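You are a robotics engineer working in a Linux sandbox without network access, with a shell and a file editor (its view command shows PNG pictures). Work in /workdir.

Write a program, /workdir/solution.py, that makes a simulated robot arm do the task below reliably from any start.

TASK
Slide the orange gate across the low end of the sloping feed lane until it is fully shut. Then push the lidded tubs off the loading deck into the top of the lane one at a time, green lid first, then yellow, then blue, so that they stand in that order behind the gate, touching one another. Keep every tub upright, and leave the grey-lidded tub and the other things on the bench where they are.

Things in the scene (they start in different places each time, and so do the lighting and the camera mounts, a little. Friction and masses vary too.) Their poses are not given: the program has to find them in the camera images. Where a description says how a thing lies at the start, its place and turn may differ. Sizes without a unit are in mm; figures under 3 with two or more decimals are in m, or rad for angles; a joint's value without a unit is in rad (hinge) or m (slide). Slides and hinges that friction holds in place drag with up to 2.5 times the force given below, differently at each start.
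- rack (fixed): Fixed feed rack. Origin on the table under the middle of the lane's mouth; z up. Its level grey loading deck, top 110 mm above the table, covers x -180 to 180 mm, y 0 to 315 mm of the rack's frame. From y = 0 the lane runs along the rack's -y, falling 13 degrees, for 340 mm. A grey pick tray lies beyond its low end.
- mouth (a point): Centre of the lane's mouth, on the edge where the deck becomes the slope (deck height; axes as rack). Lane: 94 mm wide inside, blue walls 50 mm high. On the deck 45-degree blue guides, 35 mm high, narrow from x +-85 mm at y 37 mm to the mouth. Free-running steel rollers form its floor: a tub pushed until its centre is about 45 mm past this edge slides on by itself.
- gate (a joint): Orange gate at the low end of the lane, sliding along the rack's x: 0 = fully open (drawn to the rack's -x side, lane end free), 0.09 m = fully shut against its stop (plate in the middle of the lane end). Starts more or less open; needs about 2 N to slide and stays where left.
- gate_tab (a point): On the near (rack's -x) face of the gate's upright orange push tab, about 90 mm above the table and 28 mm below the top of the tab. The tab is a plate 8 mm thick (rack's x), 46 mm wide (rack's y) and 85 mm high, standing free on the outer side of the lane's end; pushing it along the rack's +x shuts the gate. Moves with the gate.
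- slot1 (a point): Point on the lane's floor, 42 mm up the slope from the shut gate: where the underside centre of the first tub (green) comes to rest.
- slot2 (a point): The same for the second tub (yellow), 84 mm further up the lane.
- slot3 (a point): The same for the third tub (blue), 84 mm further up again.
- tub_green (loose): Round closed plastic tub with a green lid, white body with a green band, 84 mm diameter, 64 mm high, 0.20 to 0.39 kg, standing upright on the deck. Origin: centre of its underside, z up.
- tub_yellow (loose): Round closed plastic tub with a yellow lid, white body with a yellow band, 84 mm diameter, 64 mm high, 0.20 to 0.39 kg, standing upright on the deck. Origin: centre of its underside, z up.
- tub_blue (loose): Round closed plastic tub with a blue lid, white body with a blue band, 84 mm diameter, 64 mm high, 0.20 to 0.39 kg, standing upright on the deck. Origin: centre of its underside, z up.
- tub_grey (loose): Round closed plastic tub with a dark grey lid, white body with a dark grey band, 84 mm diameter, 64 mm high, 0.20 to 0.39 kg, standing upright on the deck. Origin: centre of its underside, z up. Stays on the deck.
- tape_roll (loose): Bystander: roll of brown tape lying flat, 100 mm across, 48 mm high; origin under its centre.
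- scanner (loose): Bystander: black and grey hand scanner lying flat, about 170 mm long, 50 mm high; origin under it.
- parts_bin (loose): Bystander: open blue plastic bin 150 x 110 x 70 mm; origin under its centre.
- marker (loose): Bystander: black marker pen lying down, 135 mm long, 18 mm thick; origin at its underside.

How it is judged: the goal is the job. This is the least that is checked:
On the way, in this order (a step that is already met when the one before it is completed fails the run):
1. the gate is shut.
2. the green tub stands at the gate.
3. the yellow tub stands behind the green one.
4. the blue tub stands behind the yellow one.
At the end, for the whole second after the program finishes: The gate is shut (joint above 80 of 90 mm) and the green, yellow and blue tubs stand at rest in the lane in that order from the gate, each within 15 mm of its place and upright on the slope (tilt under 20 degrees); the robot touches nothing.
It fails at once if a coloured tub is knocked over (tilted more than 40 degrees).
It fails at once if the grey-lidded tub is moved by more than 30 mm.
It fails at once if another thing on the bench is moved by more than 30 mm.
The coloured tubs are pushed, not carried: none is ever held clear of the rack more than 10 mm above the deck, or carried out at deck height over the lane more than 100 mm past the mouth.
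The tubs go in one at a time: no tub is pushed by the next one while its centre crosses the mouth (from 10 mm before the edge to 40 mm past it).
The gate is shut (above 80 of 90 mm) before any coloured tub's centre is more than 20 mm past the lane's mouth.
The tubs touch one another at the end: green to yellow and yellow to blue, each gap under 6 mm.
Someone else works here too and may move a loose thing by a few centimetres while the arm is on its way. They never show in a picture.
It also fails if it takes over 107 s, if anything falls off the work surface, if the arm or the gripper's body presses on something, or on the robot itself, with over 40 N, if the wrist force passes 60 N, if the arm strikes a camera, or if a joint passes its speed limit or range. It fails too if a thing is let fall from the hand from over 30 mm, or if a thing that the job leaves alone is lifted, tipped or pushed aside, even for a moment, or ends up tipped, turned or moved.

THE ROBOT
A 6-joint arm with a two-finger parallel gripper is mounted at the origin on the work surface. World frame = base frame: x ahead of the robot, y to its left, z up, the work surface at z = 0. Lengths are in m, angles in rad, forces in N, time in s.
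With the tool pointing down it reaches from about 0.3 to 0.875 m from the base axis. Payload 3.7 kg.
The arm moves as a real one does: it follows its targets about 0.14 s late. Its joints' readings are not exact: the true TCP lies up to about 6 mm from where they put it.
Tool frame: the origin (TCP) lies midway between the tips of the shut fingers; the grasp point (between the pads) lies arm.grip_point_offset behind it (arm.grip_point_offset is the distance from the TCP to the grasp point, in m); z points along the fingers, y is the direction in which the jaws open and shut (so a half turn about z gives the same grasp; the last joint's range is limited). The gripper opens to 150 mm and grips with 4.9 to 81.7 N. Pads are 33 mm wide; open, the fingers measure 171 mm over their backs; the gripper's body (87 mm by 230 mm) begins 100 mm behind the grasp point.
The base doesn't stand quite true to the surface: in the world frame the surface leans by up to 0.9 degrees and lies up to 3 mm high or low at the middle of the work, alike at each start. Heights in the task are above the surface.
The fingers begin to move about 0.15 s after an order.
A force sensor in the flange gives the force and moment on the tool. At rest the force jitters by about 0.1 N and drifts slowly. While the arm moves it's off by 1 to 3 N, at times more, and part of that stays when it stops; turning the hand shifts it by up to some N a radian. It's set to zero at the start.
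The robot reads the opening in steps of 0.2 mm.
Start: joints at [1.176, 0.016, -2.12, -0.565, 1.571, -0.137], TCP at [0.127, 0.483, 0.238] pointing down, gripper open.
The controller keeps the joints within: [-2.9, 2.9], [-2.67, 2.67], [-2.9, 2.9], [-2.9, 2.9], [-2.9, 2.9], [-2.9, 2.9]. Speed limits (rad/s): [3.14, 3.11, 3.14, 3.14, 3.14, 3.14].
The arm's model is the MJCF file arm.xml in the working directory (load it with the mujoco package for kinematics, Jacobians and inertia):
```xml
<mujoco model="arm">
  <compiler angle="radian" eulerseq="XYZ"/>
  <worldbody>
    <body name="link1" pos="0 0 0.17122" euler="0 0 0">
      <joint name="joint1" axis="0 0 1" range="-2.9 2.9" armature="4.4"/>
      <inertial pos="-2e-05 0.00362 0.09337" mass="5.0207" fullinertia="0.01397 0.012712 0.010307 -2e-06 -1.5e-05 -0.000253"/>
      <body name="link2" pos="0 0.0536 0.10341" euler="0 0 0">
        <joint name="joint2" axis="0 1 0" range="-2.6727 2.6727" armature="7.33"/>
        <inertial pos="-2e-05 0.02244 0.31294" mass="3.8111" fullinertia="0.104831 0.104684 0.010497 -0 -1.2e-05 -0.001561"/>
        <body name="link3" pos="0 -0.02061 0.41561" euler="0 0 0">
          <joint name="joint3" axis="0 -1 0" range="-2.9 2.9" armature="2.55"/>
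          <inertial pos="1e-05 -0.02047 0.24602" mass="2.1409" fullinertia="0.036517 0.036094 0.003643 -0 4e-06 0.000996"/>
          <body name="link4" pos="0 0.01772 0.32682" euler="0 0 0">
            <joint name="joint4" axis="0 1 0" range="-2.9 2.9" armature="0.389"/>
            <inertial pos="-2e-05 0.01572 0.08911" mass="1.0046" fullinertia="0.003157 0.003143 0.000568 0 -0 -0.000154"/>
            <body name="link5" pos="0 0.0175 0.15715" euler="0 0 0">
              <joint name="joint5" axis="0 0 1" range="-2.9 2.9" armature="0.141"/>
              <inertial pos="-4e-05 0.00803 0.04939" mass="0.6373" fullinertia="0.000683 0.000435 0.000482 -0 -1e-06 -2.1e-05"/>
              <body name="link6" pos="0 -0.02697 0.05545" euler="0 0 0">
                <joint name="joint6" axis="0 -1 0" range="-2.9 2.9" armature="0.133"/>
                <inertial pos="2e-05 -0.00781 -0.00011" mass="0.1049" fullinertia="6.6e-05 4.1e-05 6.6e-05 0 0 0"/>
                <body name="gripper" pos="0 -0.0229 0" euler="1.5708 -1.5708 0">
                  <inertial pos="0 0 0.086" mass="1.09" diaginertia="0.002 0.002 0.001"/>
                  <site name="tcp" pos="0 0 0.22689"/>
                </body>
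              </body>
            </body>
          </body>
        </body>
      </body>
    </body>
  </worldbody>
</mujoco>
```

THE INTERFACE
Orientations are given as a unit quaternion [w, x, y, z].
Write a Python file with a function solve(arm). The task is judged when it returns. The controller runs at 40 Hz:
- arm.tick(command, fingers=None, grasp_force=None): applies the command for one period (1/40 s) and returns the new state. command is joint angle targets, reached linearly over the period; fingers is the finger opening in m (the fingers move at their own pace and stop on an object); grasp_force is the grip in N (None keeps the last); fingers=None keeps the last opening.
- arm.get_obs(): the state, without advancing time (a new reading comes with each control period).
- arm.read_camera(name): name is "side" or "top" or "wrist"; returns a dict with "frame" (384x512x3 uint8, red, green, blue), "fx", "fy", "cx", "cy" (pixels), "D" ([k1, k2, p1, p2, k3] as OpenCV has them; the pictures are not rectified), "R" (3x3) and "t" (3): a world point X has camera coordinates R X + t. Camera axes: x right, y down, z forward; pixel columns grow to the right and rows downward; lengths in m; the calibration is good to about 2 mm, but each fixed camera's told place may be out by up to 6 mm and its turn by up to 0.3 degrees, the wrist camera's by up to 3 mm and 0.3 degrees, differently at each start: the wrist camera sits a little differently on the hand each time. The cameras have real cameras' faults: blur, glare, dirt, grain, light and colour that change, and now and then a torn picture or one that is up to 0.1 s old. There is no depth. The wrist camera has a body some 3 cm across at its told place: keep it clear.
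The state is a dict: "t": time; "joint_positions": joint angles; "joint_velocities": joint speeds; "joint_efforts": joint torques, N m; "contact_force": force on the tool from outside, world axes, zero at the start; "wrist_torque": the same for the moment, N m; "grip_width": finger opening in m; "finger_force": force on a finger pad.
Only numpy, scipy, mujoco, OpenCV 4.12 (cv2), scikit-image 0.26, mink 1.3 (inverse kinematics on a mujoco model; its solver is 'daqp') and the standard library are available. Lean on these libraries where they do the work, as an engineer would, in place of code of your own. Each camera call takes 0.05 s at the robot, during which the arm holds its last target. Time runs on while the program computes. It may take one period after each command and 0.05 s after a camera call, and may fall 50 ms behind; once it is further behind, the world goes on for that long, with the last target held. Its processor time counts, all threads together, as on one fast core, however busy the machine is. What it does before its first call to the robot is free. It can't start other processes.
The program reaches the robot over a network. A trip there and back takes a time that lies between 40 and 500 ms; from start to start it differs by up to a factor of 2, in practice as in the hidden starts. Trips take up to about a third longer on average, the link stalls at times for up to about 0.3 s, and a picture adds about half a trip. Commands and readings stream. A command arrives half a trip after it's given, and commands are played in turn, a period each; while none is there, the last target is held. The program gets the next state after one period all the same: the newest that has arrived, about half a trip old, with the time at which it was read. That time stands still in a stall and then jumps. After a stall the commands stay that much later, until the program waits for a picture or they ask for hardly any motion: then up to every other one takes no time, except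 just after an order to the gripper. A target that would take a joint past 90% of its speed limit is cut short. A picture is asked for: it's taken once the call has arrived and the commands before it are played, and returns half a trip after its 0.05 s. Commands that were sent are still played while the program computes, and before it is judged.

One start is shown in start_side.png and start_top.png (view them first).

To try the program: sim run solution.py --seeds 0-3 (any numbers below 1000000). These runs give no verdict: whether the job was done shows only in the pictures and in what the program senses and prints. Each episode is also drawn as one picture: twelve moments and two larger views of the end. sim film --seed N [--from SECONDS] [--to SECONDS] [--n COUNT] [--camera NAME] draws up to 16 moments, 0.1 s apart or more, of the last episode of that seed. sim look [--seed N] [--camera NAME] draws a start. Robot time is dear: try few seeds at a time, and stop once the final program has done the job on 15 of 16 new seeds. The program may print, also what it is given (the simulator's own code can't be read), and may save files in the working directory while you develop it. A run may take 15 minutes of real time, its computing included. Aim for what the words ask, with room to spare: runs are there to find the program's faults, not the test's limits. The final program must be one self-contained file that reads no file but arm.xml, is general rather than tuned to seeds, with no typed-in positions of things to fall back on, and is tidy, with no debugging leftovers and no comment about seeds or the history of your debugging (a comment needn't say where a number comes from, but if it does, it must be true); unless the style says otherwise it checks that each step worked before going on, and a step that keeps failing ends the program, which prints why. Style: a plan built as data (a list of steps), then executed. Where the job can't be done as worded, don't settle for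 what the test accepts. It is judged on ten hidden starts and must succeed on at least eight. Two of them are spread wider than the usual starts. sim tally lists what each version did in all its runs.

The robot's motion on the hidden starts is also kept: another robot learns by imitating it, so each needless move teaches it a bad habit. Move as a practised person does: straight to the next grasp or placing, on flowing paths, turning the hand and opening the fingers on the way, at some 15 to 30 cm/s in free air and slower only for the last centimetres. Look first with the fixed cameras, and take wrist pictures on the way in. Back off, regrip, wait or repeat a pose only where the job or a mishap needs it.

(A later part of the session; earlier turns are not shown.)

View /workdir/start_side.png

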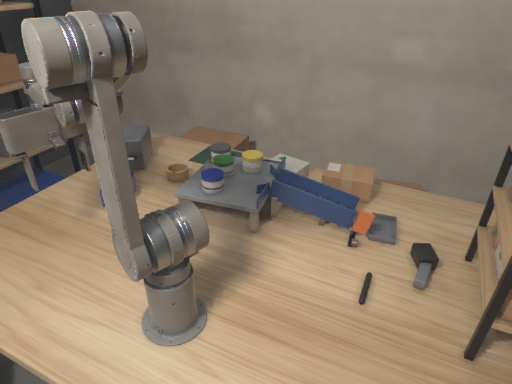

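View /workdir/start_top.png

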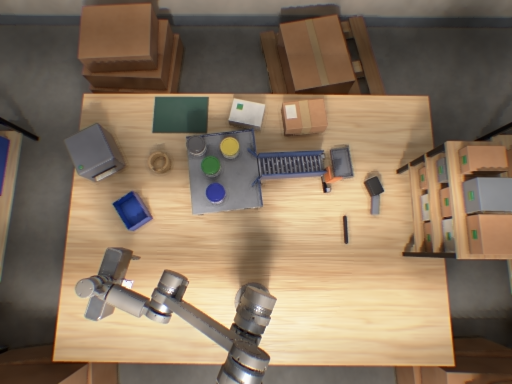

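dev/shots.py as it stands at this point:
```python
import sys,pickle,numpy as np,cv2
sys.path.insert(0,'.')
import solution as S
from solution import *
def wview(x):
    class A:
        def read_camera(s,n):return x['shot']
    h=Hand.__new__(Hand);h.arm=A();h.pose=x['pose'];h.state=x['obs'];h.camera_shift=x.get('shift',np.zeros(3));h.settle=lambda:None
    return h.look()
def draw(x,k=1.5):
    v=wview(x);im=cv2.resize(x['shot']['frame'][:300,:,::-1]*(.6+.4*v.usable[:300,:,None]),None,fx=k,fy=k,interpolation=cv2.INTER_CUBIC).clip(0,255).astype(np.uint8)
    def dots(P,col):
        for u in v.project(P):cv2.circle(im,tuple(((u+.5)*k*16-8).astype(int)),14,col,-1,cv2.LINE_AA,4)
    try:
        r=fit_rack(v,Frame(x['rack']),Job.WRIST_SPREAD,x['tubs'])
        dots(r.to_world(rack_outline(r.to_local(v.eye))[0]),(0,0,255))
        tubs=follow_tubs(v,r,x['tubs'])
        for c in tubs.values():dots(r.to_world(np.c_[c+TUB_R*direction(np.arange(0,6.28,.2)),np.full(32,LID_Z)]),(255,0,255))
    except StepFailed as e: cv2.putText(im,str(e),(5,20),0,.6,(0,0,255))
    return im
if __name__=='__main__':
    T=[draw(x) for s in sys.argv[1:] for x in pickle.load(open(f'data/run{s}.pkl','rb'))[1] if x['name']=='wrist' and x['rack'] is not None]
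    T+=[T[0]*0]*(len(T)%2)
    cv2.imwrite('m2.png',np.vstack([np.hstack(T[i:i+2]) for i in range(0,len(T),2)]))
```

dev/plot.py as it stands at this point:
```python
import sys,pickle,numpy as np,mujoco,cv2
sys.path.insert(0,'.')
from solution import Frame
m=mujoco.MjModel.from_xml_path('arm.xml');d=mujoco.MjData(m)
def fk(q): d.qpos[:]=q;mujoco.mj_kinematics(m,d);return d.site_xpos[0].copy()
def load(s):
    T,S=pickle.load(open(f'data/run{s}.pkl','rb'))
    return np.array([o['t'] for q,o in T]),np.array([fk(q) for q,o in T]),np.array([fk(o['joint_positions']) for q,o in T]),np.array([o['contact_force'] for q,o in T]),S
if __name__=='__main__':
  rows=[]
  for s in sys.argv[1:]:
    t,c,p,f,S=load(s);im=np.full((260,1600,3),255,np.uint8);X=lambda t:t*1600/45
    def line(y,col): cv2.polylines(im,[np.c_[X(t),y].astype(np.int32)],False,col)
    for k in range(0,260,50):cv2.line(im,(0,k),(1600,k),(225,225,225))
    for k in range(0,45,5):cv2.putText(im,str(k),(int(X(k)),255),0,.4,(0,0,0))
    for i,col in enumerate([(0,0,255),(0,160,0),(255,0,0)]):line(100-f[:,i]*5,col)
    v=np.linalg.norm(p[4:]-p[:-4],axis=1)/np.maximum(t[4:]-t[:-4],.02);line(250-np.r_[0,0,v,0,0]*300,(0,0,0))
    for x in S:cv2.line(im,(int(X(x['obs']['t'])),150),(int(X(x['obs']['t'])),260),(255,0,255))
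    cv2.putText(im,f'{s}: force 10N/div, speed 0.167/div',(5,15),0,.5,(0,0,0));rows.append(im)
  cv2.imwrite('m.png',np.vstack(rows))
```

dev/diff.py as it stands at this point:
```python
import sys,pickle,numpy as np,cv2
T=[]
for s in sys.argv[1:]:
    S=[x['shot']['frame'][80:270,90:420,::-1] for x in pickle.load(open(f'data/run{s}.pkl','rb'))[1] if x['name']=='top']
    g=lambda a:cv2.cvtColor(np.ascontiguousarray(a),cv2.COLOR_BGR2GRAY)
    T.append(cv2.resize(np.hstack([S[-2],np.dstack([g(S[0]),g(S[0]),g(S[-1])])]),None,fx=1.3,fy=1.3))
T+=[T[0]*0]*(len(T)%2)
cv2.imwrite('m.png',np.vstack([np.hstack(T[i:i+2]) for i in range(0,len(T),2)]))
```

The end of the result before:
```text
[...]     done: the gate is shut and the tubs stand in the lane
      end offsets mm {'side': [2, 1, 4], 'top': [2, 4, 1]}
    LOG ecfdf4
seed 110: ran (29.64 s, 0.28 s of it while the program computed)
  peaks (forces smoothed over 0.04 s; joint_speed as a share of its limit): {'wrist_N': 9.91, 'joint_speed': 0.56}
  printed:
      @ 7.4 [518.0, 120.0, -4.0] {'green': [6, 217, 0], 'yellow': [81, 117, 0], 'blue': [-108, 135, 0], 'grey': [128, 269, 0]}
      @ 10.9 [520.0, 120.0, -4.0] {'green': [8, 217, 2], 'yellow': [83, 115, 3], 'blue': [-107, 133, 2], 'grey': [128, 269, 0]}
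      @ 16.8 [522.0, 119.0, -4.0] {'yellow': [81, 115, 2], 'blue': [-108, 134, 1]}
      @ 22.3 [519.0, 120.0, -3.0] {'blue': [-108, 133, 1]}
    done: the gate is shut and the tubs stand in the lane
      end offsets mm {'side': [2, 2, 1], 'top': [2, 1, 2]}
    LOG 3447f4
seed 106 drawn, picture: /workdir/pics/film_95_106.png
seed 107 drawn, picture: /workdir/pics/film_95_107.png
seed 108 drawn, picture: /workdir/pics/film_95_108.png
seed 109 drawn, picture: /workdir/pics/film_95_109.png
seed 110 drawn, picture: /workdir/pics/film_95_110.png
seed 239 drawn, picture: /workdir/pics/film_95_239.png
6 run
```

```bash
cd /workdir; cat > dev/t9.py <<'E'
import sys;sys.path[:0]=['.','dev']
from shots import *
from plot import load
np.set_printoptions(precision=1,suppress=True,linewidth=200)
for s in (239,106,107,108,109,110):
    t,c,p,f,X=load(s);x=X[4];r=Frame(x['rack']);n=x['tick'];k=slice(n-24,n,2)
    print(s,'pos',(r.to_local(p[k])[:,0]+.0165+.033)*1e3,'\n    F',(f[k]-f[n-24])@r.R[:,0])
R=[]
for s in (10,11,17,20,102,103,104,105,106,107,108,109,110,204,239):
    X=pickle.load(open(f'data/run{s}.pkl','rb'))[1];top=X[3]['tubs']
    for x in X[4:]:
        if x['name']!='wrist':continue
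        v=wview(x);r=fit_rack(v,Frame(x['rack']),Job.WRIST_SPREAD,x['tubs'])
        for k,c in follow_tubs(v,r,x['tubs']).items():
            N=direction(np.linspace(0,6.28,60))[:,None];u=v.sample(r.to_world(np.dstack([c+N*np.array([.037,.046])[:,None],np.full((60,2),LID_Z)])))[1].all(1).mean()
            R.append((u,np.linalg.norm(c-top[k])*1e3))
R=np.array(R)
for a in np.arange(.3,1,.1):
    e=R[(R[:,0]>=a)&(R[:,0]<a+.101),1];print(round(a,1),len(e),np.sort(e)[-6:])
E
python dev/t9.py; python dev/diff.py 6 10 11 17 20 22 100 101 102 103 104 105 106 107 108 109 110 204
```

View /workdir/m.png

```text
239 pos [-1.3 -1.1 -0.9 -0.8 -0.6 -0.5 -0.3 -0.2  0.   0.1  0.1  0.1] 
    F [ 0.   0.  -0.3 -0.4 -0.6 -0.9 -0.5 -0.5 -0.  -2.  -3.4 -4.1]
106 pos [-1.1 -0.9 -0.7 -0.5 -0.4 -0.2 -0.1  0.1  0.3  0.3  0.4  0.4] 
    F [ 0.  -0.2  0.2 -0.  -0.1  0.4 -0.2 -0.2 -0.3 -1.3 -2.8 -4. ]
107 pos [-2.1 -1.6 -1.4 -1.3 -1.1 -1.  -0.8 -0.7 -0.5 -0.4 -0.4 -0.4] 
    F [ 0.   0.  -0.1 -0.5 -0.3 -0.  -0.4 -0.4 -0.3 -2.2 -3.4 -4.5]
108 pos [-1.1 -1.  -0.9 -0.7 -0.5 -0.3 -0.2 -0.   0.1  0.2  0.3  0.3] 
    F [ 0.   0.2  0.1  0.3 -0.2 -0.1  0.2 -0.1 -0.1 -1.7 -2.7 -3.4]
109 pos [-5.6 -4.9 -4.2 -3.5 -2.9 -2.3 -1.9 -1.6 -1.3 -1.1 -1.  -1. ] 
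    F [ 0.  -0.4 -0.8 -0.6 -0.6 -0.5 -0.6 -0.6 -0.4 -0.4 -3.3 -5. ]
110 pos [-4.6 -4.  -3.5 -2.9 -2.5 -2.  -1.7 -1.5 -1.3 -1.1 -1.  -1. ] 
    F [ 0.  -0.2  0.  -0.2 -0.2 -0.2  0.3 -0.2 -0.4 -0.5 -3.  -3.9]
0.3 0 []
0.4 5 [0.5 0.6 2.1 2.1 6.6]
0.5 12 [2.  2.1 2.4 3.4 3.4 3.5]
0.6 12 [1.4 1.4 1.4 1.4 2.7 2.9]
0.7 15 [1.1 1.1 1.8 2.2 4.1 5.6]
0.8 45 [3.  3.  3.  3.1 3.1 3.8]
0.9 70 [2.8 2.9 3.1 3.2 3.2 3.2]
```

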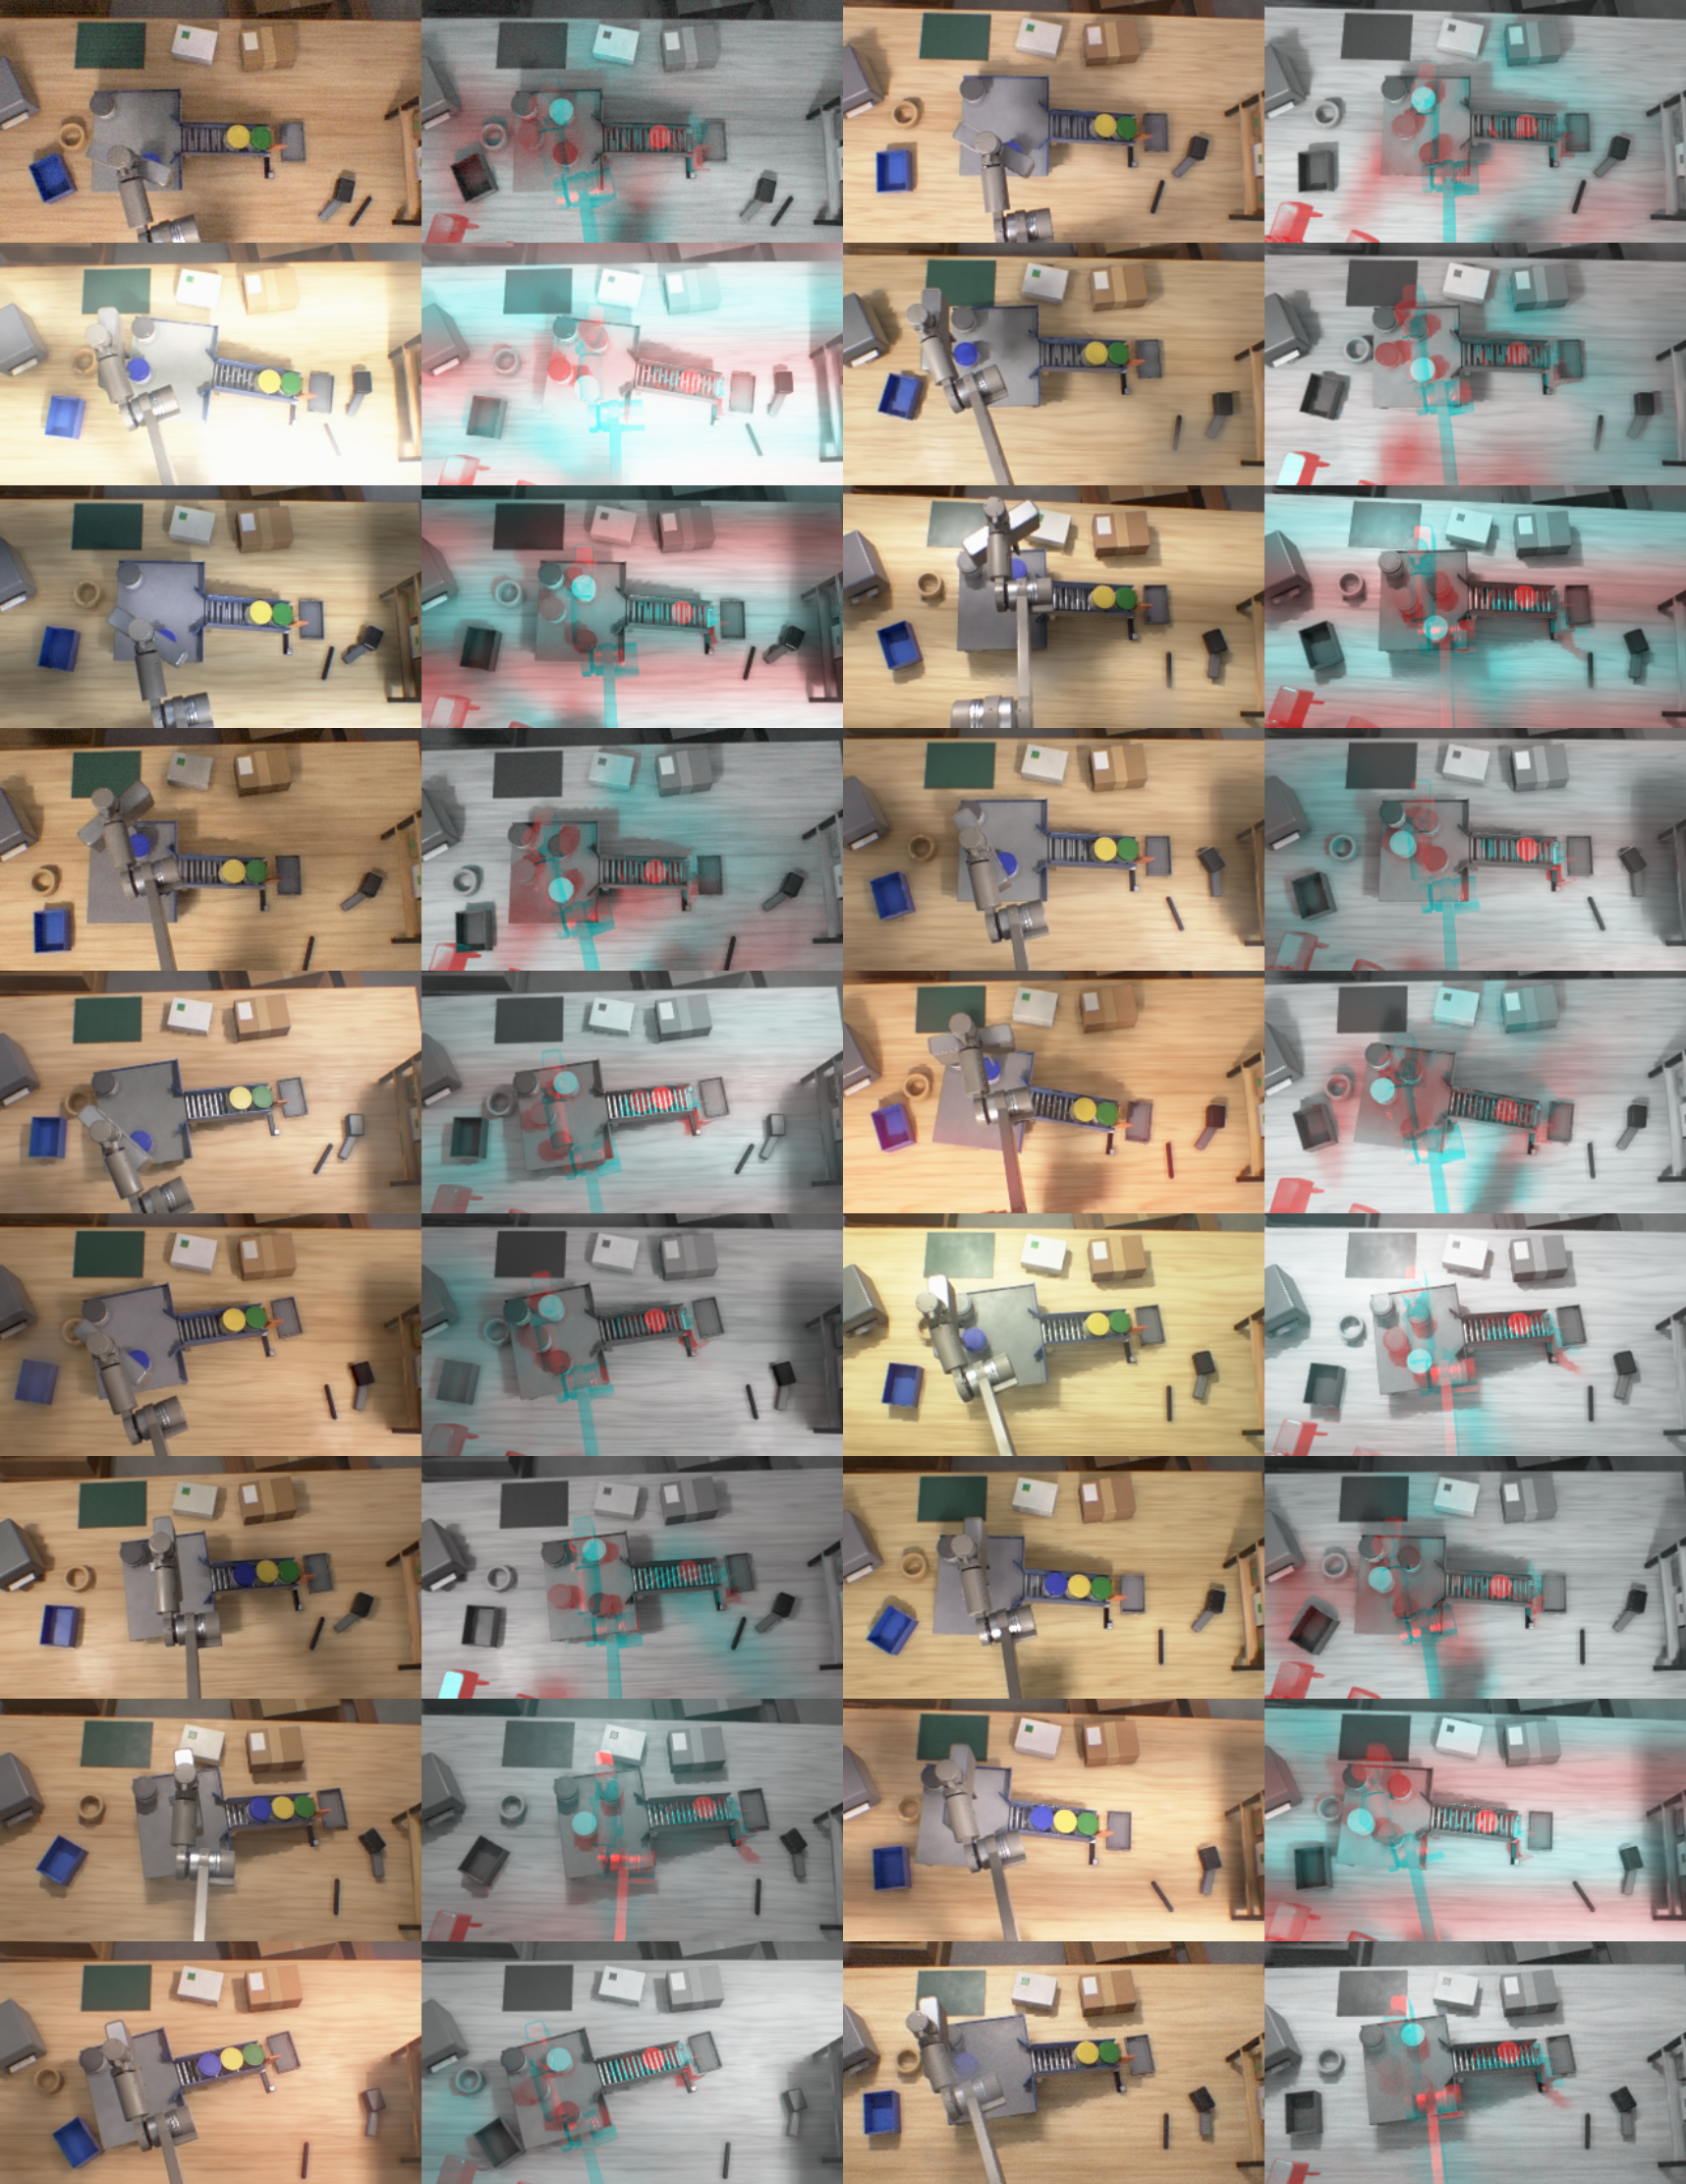

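```bash
cd /workdir; sed -n '1,52p;/^# -* planning/,$p' solution.py; awk 'length>112{print FILENAME": "FNR": "length}' solution.py; python -m pyflakes solution.py 2>&1 | head
```

```bash
cd /workdir; sim film --seed 110 --from 11 --to 17 --n 12 --camera wrist | tee dev/f.txt; cp $(grep -o '/workdir.*png' dev/f.txt) m.png
```

View /workdir/m.png

```text
"""Shut the feed lane's gate, then push the green, yellow and blue tubs into the lane.

The fixed cameras find the rack and the tubs. From them a plan is built as a list of steps, which
is then executed. On the way in to each push a wrist picture ties the rack and the tubs to the
hand. Tubs are pushed with the part-open fingers, which centre a round tub like a fork. A tub that
stands in the way of an earlier one is first pushed aside.

Lengths are in m, angles in rad. Positions of things are kept in the rack's frame.
"""
from collections import deque
from dataclasses import dataclass

import cv2
import mink
import mujoco
import numpy as np
from scipy.ndimage import uniform_filter1d
from scipy.optimize import least_squares
from scipy.spatial.transform import Rotation

cv2.setNumThreads(1)

# The shape of the rack and the tubs.
DECK_Z, DECK_HALF, DECK_LEN, DECK_T = 0.110, 0.180, 0.315, 0.012
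SLOPE = np.radians(13)
LANE_HALF, LANE_WALL_H, LANE_WALL_T = 0.047, 0.050, 0.006
GATE_ALONG = 0.317              # from the mouth down the lane to the shut gate
GUIDE_TIP, GUIDE_H, WALL_T, LIP_H = (0.085, 0.037), 0.035, 0.005, 0.009
TAB_TOP, TAB_Y = 0.118, -0.354
TAB_OPEN_X, TAB_SHUT_X = -0.123, -0.033     # the tab's near face at the two ends of its travel
TUB_R, TUB_H, LID_R, LID_SKIRT = 0.042, 0.064, 0.0413, 0.013
LID_Z = DECK_Z + TUB_H
ORDER = ("green", "yellow", "blue")

# The hand.
PERIOD = 1 / 40
FINGER_HALF_WIDTH, FINGER_T = 0.0165, 0.0105
FORK_OPENING, FULL_OPENING = 0.044, 0.150
FORK_REACH = FINGER_HALF_WIDTH + np.sqrt(TUB_R ** 2 - (FORK_OPENING / 2) ** 2)  # TCP to tub centre
FORK_SKEW = np.radians(20)      # how far the fork may point off the direction of the push
RUN_UP = 0.012                  # gap behind a thing when the fingers come down
MIN_REACH, MAX_REACH, MAX_WRIST_TURN = 0.30, 0.90, 2.9
HAND_ROW = 280                  # below this row the wrist picture shows the gripper's body

# Fingertip heights above the table, speeds and forces.
TAB_PUSH_Z, PUSH_Z, CLEAR_Z, LOOK_Z, OVERVIEW_Z = 0.095, DECK_Z + 0.026, LID_Z + 0.035, 0.245, 0.42
RELEASE_Y = -0.060              # a tub pushed this far slides on by itself
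FREE_SPEED, NEAR_SPEED, PUSH_SPEED, MOUTH_SPEED, CREEP_SPEED = 0.28, 0.17, 0.12, 0.08, 0.003
TURN_SPEED = 1.5
BUMP_FORCE, STOP_FORCE = 15.0, 2.5
MAX_FAILURES, MAX_PLANS = 3, 8

# ----------------------------------------------------------------------------------- planning

# A route costs its length plus penalties. From BLOCKED on it brushes a coloured tub; from UNSAFE
# on it comes too near the grey tub or a wall, or asks more than the arm can do.
BLOCKED, UNSAFE = 2.0, 10.0
FINGER_R = 0.007                # each finger counts as two posts of this radius
LEEWAY = 0.003                  # how much tighter than planned a route may turn out


@dataclass
class Route:
    """One push: the tub's centre, the TCP and the way the fork faces, sample by sample."""
    centres: np.ndarray
    hand: np.ndarray
    facing: np.ndarray
    backhand: bool      # the hand is half a turn round, with the camera trailing

    @property
    def yaw(self):
        return self.facing + np.pi * self.backhand

    @property
    def start(self):
        return self.hand[0] - RUN_UP * direction(self.facing[0])


def crowding(gap, least, penalty):
    """Cost of passing something at this gap: mild when near, `penalty` and more below `least`."""
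    short = least - gap
    return np.sqrt(penalty) * 6 * np.clip(short + 0.010, 0, 0.010) + penalty * (short > 0) * (1 + 50 * short)


def distance_to_front(points):
    """Distance from points on the deck to the guides and the front walls beside them."""
    p = np.stack([np.abs(points[..., 0]) - LANE_HALF, points[..., 1]], -1)
    guide = np.subtract(GUIDE_TIP, [LANE_HALF, 0])
    along = np.clip(p @ guide / (guide @ guide), 0, 1)
    to_guide = np.linalg.norm(p - along[..., None] * guide, axis=-1)
    return np.minimum(to_guide, np.where(p[..., 0] > 0, p[..., 1] - WALL_T, np.inf))


class Routes:
    """Candidate pushes of one tub, from its centre and heading, indexed [route, sample]."""

    def __init__(self, rack, tub, centres, heading):
        self.tub, self.centres = tub, centres
        world = rack.to_world(np.dstack([centres - FORK_REACH * direction(heading), 0 * heading]))
        least_yaw = np.arctan2(world[..., 1], world[..., 0]) - MAX_WRIST_TURN - rack.yaw
        self.backhand = (least_yaw - heading).max(1) > FORK_SKEW
        self.facing = np.where(self.backhand[:, None], heading, np.maximum(heading, least_yaw))
        ahead = direction(self.facing)
        self.hand = centres - FORK_REACH * ahead
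        ahead = np.concatenate([ahead[:, :1], ahead], 1)
        hand = np.concatenate([self.hand[:, :1] - RUN_UP * ahead[:, :1], self.hand], 1)
        across = ahead[..., ::-1] * [-1, 1] * (FORK_OPENING + FINGER_T) / 2
        self.fingers = np.concatenate([hand + side * across + end * ahead
                                       for side in (-1, 1) for end in (-0.012, 0.012)], 1)
        steps = np.linalg.norm(np.diff(centres, axis=1), axis=-1)
        turns = np.abs(np.diff(heading, axis=1))
        bend = (turns / np.maximum(steps, 1e-4)).max(1)
        reach = np.linalg.norm(world[..., :2], axis=-1).max(1) + RUN_UP
        self.cost = (steps.sum(1) + 0.03 * turns.sum(1) + 0.002 * np.maximum(bend - 15, 0)
                     + 0.1 * np.abs(self.facing - heading).max(1) + 0.15 * self.backhand
                     + UNSAFE * ((bend > 60) | (reach > MAX_REACH)) + self._rack_cost())

    def _rack_cost(self):
        x, y = np.moveaxis(self.centres, -1, 0)
        to_guides = np.where(np.abs(x) > 0.003, distance_to_front(self.centres) - TUB_R, 0.02)
        to_edges = np.minimum.reduce([DECK_HALF - TUB_R - x,
                                      DECK_HALF - 0.035 + x, DECK_LEN - 0.035 - y])
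        gaps = [(distance_to_front(self.fingers) - FINGER_R, 0.003)]
        gaps += [(gap, np.minimum(0.002, gap[:, 0] - 0.001)) for gap in (to_guides, to_edges)]
        return sum(crowding(gap.min(1), least, BLOCKED) + UNSAFE * (gap.min(1) < least)
                   for gap, least in gaps)

    def passing_cost(self, tub, centre, leeway=0.0):
        """Cost, for each route, of another tub standing at `centre`."""
        def distance(points):
            return np.sqrt((points[..., 0] - centre[0]) ** 2 + (points[..., 1] - centre[1]) ** 2)

        least, penalty = (0.009 - leeway, UNSAFE) if tub == "grey" else (0.004 - leeway, BLOCKED)
        gap = distance(self.centres) - 2 * TUB_R
        finger_gap = distance(self.fingers).min(1) - TUB_R - FINGER_R
        return (crowding(gap.min(1), np.minimum(least, gap[:, 0] - 0.001), penalty)
                + crowding(finger_gap, least + 0.002, penalty) + UNSAFE * (finger_gap < 0.002))

    def total_cost(self, tubs, leeway=0.0):
        return self.cost + sum(self.passing_cost(name, centre, leeway)
                               for name, centre in without(tubs, self.tub).items())

    def keep(self, chosen):
        for name in ("centres", "hand", "facing", "backhand", "fingers", "cost"):
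            setattr(self, name, getattr(self, name)[chosen])

    def pick(self, i):
        return Route(self.centres[i], self.hand[i], self.facing[i], bool(self.backhand[i]))


def feed_routes(rack, tub, start):
    """Pushes that may set off straight, curve (Bezier) on to the lane's axis and pass the mouth."""
    angle, run, lead, tail, join = (v.ravel() for v in np.meshgrid(
        np.radians(np.arange(-220, 41, 10)), [0.002, 0.045, 0.09], [0.25, 0.55], [0.3, 0.6], [0.005, 0.035]))
    begin = start + run[:, None] * direction(angle)
    end = np.column_stack([0 * join, np.minimum(join, begin[:, 1] - 0.04)])
    span = np.linalg.norm(end - begin, axis=1)
    controls = np.stack([begin, begin + (lead * span)[:, None] * direction(angle),
                         end + (tail * span)[:, None] * [0, 1], end], 1)
    t = np.linspace(0, 1, 18)[:, None]
    curve = np.hstack([(1 - t) ** 3, 3 * t * (1 - t) ** 2, 3 * t * t * (1 - t), t ** 3]) @ controls
    tangent = np.hstack([(1 - t) ** 2, 2 * t * (1 - t), t * t]) @ np.diff(controls, axis=1)
    heading = np.unwrap(np.arctan2(tangent[..., 1], tangent[..., 0])[:, ::-1])[:, ::-1]
    centres = np.concatenate([np.linspace(start, begin, 4, endpoint=False, axis=1), curve,
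                              np.linspace(end, np.minimum(end, [0, RELEASE_Y]), 4, axis=1)[:, 1:]], 1)
    return Routes(rack, tub, centres, np.pad(heading, ((0, 0), (4, 3)), "edge"))


def shove_routes(rack, tub, start):
    """Short straight pushes of a tub in all directions that leave it well back from the mouth."""
    angle, length = (v.ravel() for v in np.meshgrid(
        np.radians(np.arange(-315, 45, 10)), np.arange(0.02, 0.1, 0.015)))
    end = start + length[:, None] * direction(angle)
    routes = Routes(rack, tub, np.linspace(start, end, 6, axis=1), np.tile(angle[:, None], 6))
    routes.cost += UNSAFE * (end[:, 1] < 0.08)
    return routes


def best_feed(rack, tubs, tub):
    routes = feed_routes(rack, tub, tubs[tub])
    cost = routes.total_cost(tubs)
    return cost.min(), routes.pick(cost.argmin())


def best_shove(rack, tubs, tub):
    """The push that best opens a way to the lane for `tub`: (cost of that way, tub pushed, route)."""
    feeds = feed_routes(rack, tub, tubs[tub])
    feeds.keep(np.argsort(feeds.total_cost({"grey": tubs["grey"]}))[:250])
    options = []
    for other in without(without(tubs, "grey"), tub):
        shoves = shove_routes(rack, other, tubs[other])
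        effort = shoves.total_cost(tubs)
        rest = feeds.total_cost(without(tubs, other))
        for i in np.flatnonzero(effort < BLOCKED):
            way = (rest + feeds.passing_cost(other, shoves.centres[i, -1])).min()
            options.append((way + effort[i], way, other, shoves.pick(i)))

    best_cost, best = np.inf, (np.inf, None, None)
    for count, (cost, way, other, route) in enumerate(sorted(options, key=lambda option: option[0])):
        if cost > best_cost or count >= (8 if best_cost < BLOCKED else 40):
            break
        later = {name: tubs[name] for name in tubs if name not in ORDER[:ORDER.index(other)]}
        cost += best_feed(rack, {**later, other: route.centres[-1]}, other)[0]
        if cost < best_cost:
            best_cost, best = cost, (way, other, route)
    return best


@dataclass
class Step:
    action: str
    tub: str = None
    route: Route = None

    def __str__(self):
        return " ".join(filter(None, (self.action.replace("_", " "), self.tub)))


def plan_pushes(rack, tubs, tub):
    """The pushes that take one tub into the lane. `tubs` is updated to what they leave on the deck."""
    pushes = []
    cost, route = best_feed(rack, tubs, tub)
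    while cost >= BLOCKED and len(pushes) < 2:
        opened, other, shove = best_shove(rack, tubs, tub)
        if opened > cost - 0.2:
            break
        pushes.append(Step("make_room", other, shove))
        tubs[other] = shove.centres[-1]
        cost, route = best_feed(rack, tubs, tub)
    if cost >= UNSAFE:
        raise StepFailed(f"there is no safe way to push the {tub} tub to the lane")
    del tubs[tub]
    return pushes + [Step("feed", tub, route)]


def build_plan(scene):
    """The steps still to do. Each push is checked from the place where the hand next stops to look."""
    plan = [] if scene.gate_shut else [Step("look_at_gate"), Step("shut_gate"), Step("look_from_top")]
    tubs, last = dict(scene.tubs), None
    for tub in (name for name in ORDER if name in scene.tubs):
        for push in plan_pushes(scene.rack, tubs, tub):
            plan.append(Step("approach", push.tub, push.route))
            if last and last.action == "feed":
                plan.append(Step("check_lane", last.tub))
            plan.append(Step("look_at_deck", push.tub))
            if last and last.action == "make_room":
                plan.append(Step("check_room", last.tub))
            plan.append(push)
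            last = push
    return plan + [Step("withdraw"), Step("check_lane", ORDER[-1])]


def refit(push, scene):
    """Fit a planned push to where the tubs now stand. Returns the cost of its new route."""
    if push.action == "feed":
        routes = feed_routes(scene.rack, push.tub, scene.tubs[push.tub])
    else:
        routes = shove_routes(scene.rack, push.tub, scene.tubs[push.tub])
    cost = routes.total_cost(scene.tubs, LEEWAY)
    change = 0.1 * np.abs(routes.facing[:, 0] + np.pi * routes.backhand - push.route.yaw[0])
    change += 30 * np.linalg.norm(routes.centres[:, -1] - push.route.centres[-1], axis=1)
    best = np.argmin(cost + change)
    push.route = routes.pick(best)
    return cost[best]


# ------------------------------------------------------------------------------------- moving

class Hand:
    """Moves the downward-pointing hand through poses [x, y, z, yaw] in the world."""

    def __init__(self, arm):
        self.arm = arm
        self.model = mujoco.MjModel.from_xml_path("arm.xml")
        self.data = mujoco.MjData(self.model)
        self.task = mink.FrameTask("tcp", "site", position_cost=1.0, orientation_cost=0.3)
        self.limits = [mink.ConfigurationLimit(self.model)]
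        self.target = mink.Configuration(self.model)
        self.state = arm.get_obs()
        self.target.update(np.array(self.state["joint_positions"]))
        self.pose = self.measured_pose()
        self.forces = deque([np.array(self.state["contact_force"])], maxlen=16)
        self.deaf_until = 0.0       # the fading of a contact is not a new one
        self.away = np.zeros(2)     # the way back from what was last pushed
        self.camera_shift = np.zeros(3)

    def measured_pose(self):
        self.data.qpos[:] = self.state["joint_positions"]
        mujoco.mj_kinematics(self.model, self.data)
        return np.append(self.data.site("tcp").xpos, self.data.qpos[0] - self.data.qpos[5])

    def tool_frame(self):
        return Frame([*self.pose[:3], np.pi, 0, self.pose[3]])

    def force_change(self):
        """The recent change of force; the sensor's zero wanders too much to use the force itself."""
        return self.forces[-1] - np.median(list(self.forces)[:8], axis=0)

    def tick(self, pose, fingers=None):
        turn = mink.SO3.from_rpy_radians(np.pi, 0, pose[3])
        self.task.set_target(mink.SE3.from_rotation_and_translation(turn, pose[:3]))
        for _ in range(2):
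            velocity = mink.solve_ik(self.target, [self.task], 1.0, "daqp", 1e-8, limits=self.limits)
            self.target.integrate_inplace(velocity, 1.0)
        self.pose = pose
        self.state = self.arm.tick(self.target.q, fingers)
        self.forces.append(np.array(self.state["contact_force"]))

    def track(self, path):
        """One pose per period, flowing through [(pose, speed), ...] with the corners rounded."""
        poses = np.array([self.pose] + [pose for pose, _ in path])
        legs = np.diff(poses, axis=0)
        times = np.maximum(np.linalg.norm(legs[:, :3], axis=1) / [speed for _, speed in path],
                           np.abs(legs[:, 3]) / TURN_SPEED)
        times = np.append(0, np.cumsum(times + 1e-6))
        clock = np.arange(-7 * PERIOD, times[-1] + 8 * PERIOD, PERIOD)
        track = np.column_stack([np.interp(clock, times, column) for column in poses.T])
        for width in (9, 7):
            track = uniform_filter1d(track, width, axis=0, mode="nearest")
        return track[1:]

    def move(self, path, fingers=None):
        """Follow a path. The fingers are set once they are above the rack and the tubs."""
        for pose in self.track(path):
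            self.tick(pose, fingers if pose[2] > LID_Z else None)
            if self.state["t"] > self.deaf_until and np.linalg.norm(self.force_change()) > BUMP_FORCE:
                self.recoil()
                raise StepFailed("the hand met an unexpected force")

    def travel(self, goal, fingers=None):
        """Rise away from what was pushed, then swing round the base to a pose above the rack."""
        start, path = self.pose.copy(), []
        if start[2] < CLEAR_Z:
            start[:3] += [*self.away, min(CLEAR_Z - start[2], 0.07)]
            path.append((start, NEAR_SPEED))
        ends = [[np.hypot(*p[:2]), np.arctan2(p[1], p[0]), *p[2:]] for p in (start, goal)]
        for radius, bearing, z, yaw in np.linspace(*ends, 12)[1:]:
            path.append((np.array([*(radius * direction(bearing)), z, yaw]), FREE_SPEED))
        self.move(path, fingers)

    def recoil(self):
        """Take the pressure off at once: aim just back from where the hand really is."""
        for pose in np.linspace(self.pose, self.measured_pose() + [*self.away / 4, 0, 0], 4)[1:]:
            self.tick(pose)
        self.deaf_until = self.state["t"] + 0.8

    def settle(self):
        """Hold until the arm has all but caught up with its target."""
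        self.state = self.arm.get_obs()
        for _ in range(30):
            error = np.abs(self.measured_pose() - self.pose)
            if error[:3].max() < 0.002 and error[3] < 0.01:
                break
            self.tick(self.pose)

    def calibrate_camera(self):
        view = View(self.arm.read_camera("wrist"))
        self.camera_shift = camera_correction(view, self.tool_frame(), self.state["grip_width"])

    def look(self):
        """A wrist picture in which the hand itself is marked unusable."""
        self.settle()
        tool, gap = self.tool_frame(), self.state["grip_width"] / 2
        view = View(self.arm.read_camera("wrist"), tool.R @ self.camera_shift)
        view.usable[HAND_ROW:] = 0
        for side in (-1, 1):
            view.hide(tool.to_world([(x, side * y, z) for x in (-0.018, 0.018) for z in (0.002, -0.11)
                                     for y in (gap - 0.003, gap + FINGER_T + 0.002)]))
        return view


# ---------------------------------------------------------------------------------- executing

@dataclass
class Scene:
    top_rack: Frame     # the rack as the top camera places it
    side_rack: Frame    # the same for the side camera
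    rack: Frame         # the rack as the wrist camera last placed it; the hand moves by this one
    tubs: dict          # centres of the tubs on the deck
    gate_shut: bool = False
    just_seen: tuple = ()


def retry(measure, tries=3):
    """Take a measurement, again with a fresh picture if it fails."""
    for _ in range(tries - 1):
        try:
            return measure()
        except StepFailed:
            pass
    return measure()


class Job:
    """Executes a plan. Each step's action is the method of that name."""

    TOP_SPREAD = np.array([0.008, 0.008, 0.001, 0.001, 0.001, 0.03])
    WRIST_SPREAD = np.array([0.008, 0.008, 0.003, 0.005, 0.005, 0.008])

    def __init__(self, arm):
        self.arm, self.hand = arm, Hand(arm)
        self.scene, self.plan, self.plans_made = None, [], 0

    def run(self):
        self.hand.calibrate_camera()
        self.scene = retry(self.survey)
        self.make_plan()
        failures = 0
        while self.plan:
            step = self.plan.pop(0)
            try:
                getattr(self, step.action)(step)
            except StepFailed as error:
                failures += 1
                if failures > MAX_FAILURES:
                    raise StepFailed(f"'{step}' keeps failing: {error}") from error
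                print(f"'{step}' failed: {error}")
                self.plan = [Step("take_stock")] if self.scene.gate_shut else build_plan(self.scene)

    def make_plan(self):
        self.plans_made += 1
        if self.plans_made > MAX_PLANS:
            raise StepFailed("the tubs keep turning up in unexpected places")
        self.plan = build_plan(self.scene)
        print("plan:", ", ".join(map(str, self.plan)))

    def survey(self):
        top, side = View(self.arm.read_camera("top")), View(self.arm.read_camera("side"))
        rack = fit_rack(top, search_rack(top), self.TOP_SPREAD, {})
        tubs, side_rack = find_all_tubs(top, side, rack)
        return Scene(rack, side_rack, rack, tubs)

    def update_tubs(self, found):
        """Take in new centres; True if a tub is not where the plan has it."""
        moved = [tub for tub in found if np.linalg.norm(found[tub] - self.scene.tubs[tub]) > 0.010]
        self.scene.tubs.update(found)
        self.scene.just_seen = tuple(found)
        if moved:
            print("not where expected:", ", ".join(moved))
        return bool(moved)

    def look_at_gate(self, step):
        """Go above the lane's end and place it, and with it the tab's track, by the wrist camera."""
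        scene = self.scene
        self.hand.travel(scene.rack.hand_pose((TAB_OPEN_X, TAB_Y + 0.05), LOOK_Z - 0.015, 0), fingers=0.0)
        scene.rack = retry(lambda: fit_rack(self.hand.look(), scene.rack, self.WRIST_SPREAD, scene.tubs))

    def shut_gate(self, step):
        """Push the tab with the shut fingers until the stop is felt where it should be."""
        hand, rack = self.hand, self.scene.rack

        def touching(x, z=TAB_PUSH_Z):
            return rack.hand_pose((x - FINGER_HALF_WIDTH, TAB_Y), z, 0)

        behind, inward = TAB_OPEN_X - RUN_UP, rack.R[:, 0]
        path = [(touching(behind - 0.004, TAB_TOP + 0.03), FREE_SPEED),
                (touching(behind), NEAR_SPEED),
                (touching(TAB_SHUT_X - 0.007), PUSH_SPEED),
                (touching(TAB_SHUT_X - 0.0015), 4 * CREEP_SPEED),
                (touching(TAB_SHUT_X + 0.001), CREEP_SPEED),
                (touching(TAB_SHUT_X + 0.007), CREEP_SPEED / 2)]
        hand.away = -RUN_UP * inward[:2]
        for pose in hand.track(path):
            hand.tick(pose)
            short = TAB_SHUT_X - FINGER_HALF_WIDTH - rack.to_local(hand.measured_pose()[:3])[0]
            change = hand.force_change()
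            if (short < 0.003 and -change @ inward > STOP_FORCE) or np.linalg.norm(change) > BUMP_FORCE:
                hand.recoil()
                if short > 0.006:
                    raise StepFailed(f"the hand was stopped {1000 * short:.0f} mm short of the gate's stop")
                self.scene.gate_shut = True
                return
        raise StepFailed("the gate's stop was not felt")

    def look_from_top(self, step):
        """With the arm still away from the deck, see whether anyone has moved a tub."""
        view = View(self.arm.read_camera("top"))
        if self.update_tubs(follow_tubs(view, self.scene.top_rack, self.scene.tubs)):
            self.make_plan()

    def approach(self, step):
        """Go above the start of a push, to where the wrist camera sees the tub past the fingers."""
        route = step.route
        spot = route.centres[0] if route.backhand else (route.start + route.centres[0]) / 2
        self.hand.travel(self.scene.rack.hand_pose(spot, LOOK_Z, route.yaw[0]), fingers=FORK_OPENING)

    def look_at_deck(self, step):
        """Measure the rack and the tubs afresh, and fit the coming push to them."""
        scene = self.scene

        def measure():
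            view = self.hand.look()
            rack = fit_rack(view, scene.rack, self.WRIST_SPREAD, scene.tubs)
            found = follow_tubs(view, rack, scene.tubs)
            if step.tub not in found:
                raise StepFailed(f"the {step.tub} tub is not in the wrist picture")
            return rack, found

        rack, found = retry(measure)
        if abs(scene.rack.to_local(rack.vector[:3])[0]) > 0.008:    # the rack is fixed: a torn picture?
            rack, found = retry(measure)
        scene.rack = rack
        push = next(later for later in self.plan if later.route)
        if self.update_tubs(found) or refit(push, scene) >= BLOCKED:
            self.make_plan()
            if self.plan[0].tub == step.tub:
                del self.plan[:2]       # the hand is at that tub and has just looked

    def push(self, step):
        route, rack = step.route, self.scene.rack
        path = [(rack.hand_pose(route.start, CLEAR_Z, route.yaw[0]), NEAR_SPEED),
                (rack.hand_pose(route.start, PUSH_Z, route.yaw[0]), NEAR_SPEED)]
        for centre, xy, yaw in zip(route.centres, route.hand, route.yaw):
            path.append((rack.hand_pose(xy, PUSH_Z, yaw), PUSH_SPEED if centre[1] > 0.03 else MOUTH_SPEED))
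        self.hand.away = np.zeros(2)
        self.hand.move(path)
        self.hand.away = -RUN_UP * direction(route.facing[-1] + rack.yaw)

    def make_room(self, step):
        self.push(step)
        self.scene.tubs[step.tub] = step.route.centres[-1]

    def check_room(self, step):
        """The tub that was pushed aside must be where planned; if the wrist camera missed it, ask the top one."""
        scene = self.scene
        if step.tub not in scene.just_seen:
            view = View(self.arm.read_camera("top"))
            found = find_coloured(view, scene.top_rack, {step.tub: scene.tubs[step.tub]})
            if not found or self.update_tubs(found):
                raise StepFailed(f"the {step.tub} tub is not where it was pushed to")

    def feed(self, step):
        self.push(step)
        del self.scene.tubs[step.tub]

    def withdraw(self, step):
        """Lift the hand back over the deck, out of the top camera's view of the lane."""
        goal = self.scene.rack.hand_pose((0, 0.12), LOOK_Z, 0)
        self.hand.travel(np.append(goal[:3], self.hand.pose[3]))

    def check_lane(self, step):
        """The tubs up to this one must show in their places, from above or, failing that, the side."""
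        doubtful = ORDER[:ORDER.index(step.tub) + 1]
        for camera, rack, tolerance in 2 * [("top", self.scene.top_rack, 0.012),
                                            ("side", self.scene.side_rack, 0.025)]:
            view = View(self.arm.read_camera(camera))
            doubtful = [tub for tub in doubtful if off_place(view, rack, tub) > tolerance]
            if not doubtful:
                return
        raise StepFailed(f"the {doubtful[0]} tub is not in its place in the lane")

    def take_stock(self, step):
        """After a mishap: look down on the whole deck, and plan again from what is there."""
        scene = self.scene

        def measure():
            view = self.hand.look()
            rack = fit_rack(view, scene.rack, self.WRIST_SPREAD, {})
            found = find_coloured(view, rack, dict.fromkeys(ORDER))
            if tuple(found) != ORDER[len(ORDER) - len(found):]:
                raise StepFailed(f"the tubs left on the deck are out of turn: {list(found)}")
            return rack, found

        self.hand.travel(scene.rack.hand_pose((0, 0.17), OVERVIEW_Z, -np.pi / 2), fingers=FULL_OPENING)
        scene.rack, found = retry(measure)
        scene.tubs = {**found, "grey": scene.tubs["grey"]}
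        if len(found) < len(ORDER):
            self.check_lane(Step("check_lane", ORDER[-len(found) - 1]))
        self.make_plan()
        if found:
            del self.plan[1]        # the first push goes by this picture


def solve(arm):
    try:
        Job(arm).run()
        print("done: the gate is shut and the tubs stand in the lane")
    except StepFailed as error:
        print("stopped:", error)
solution.py: 888: 114
```

```text
picture: /workdir/pics/part_1_110.png
```

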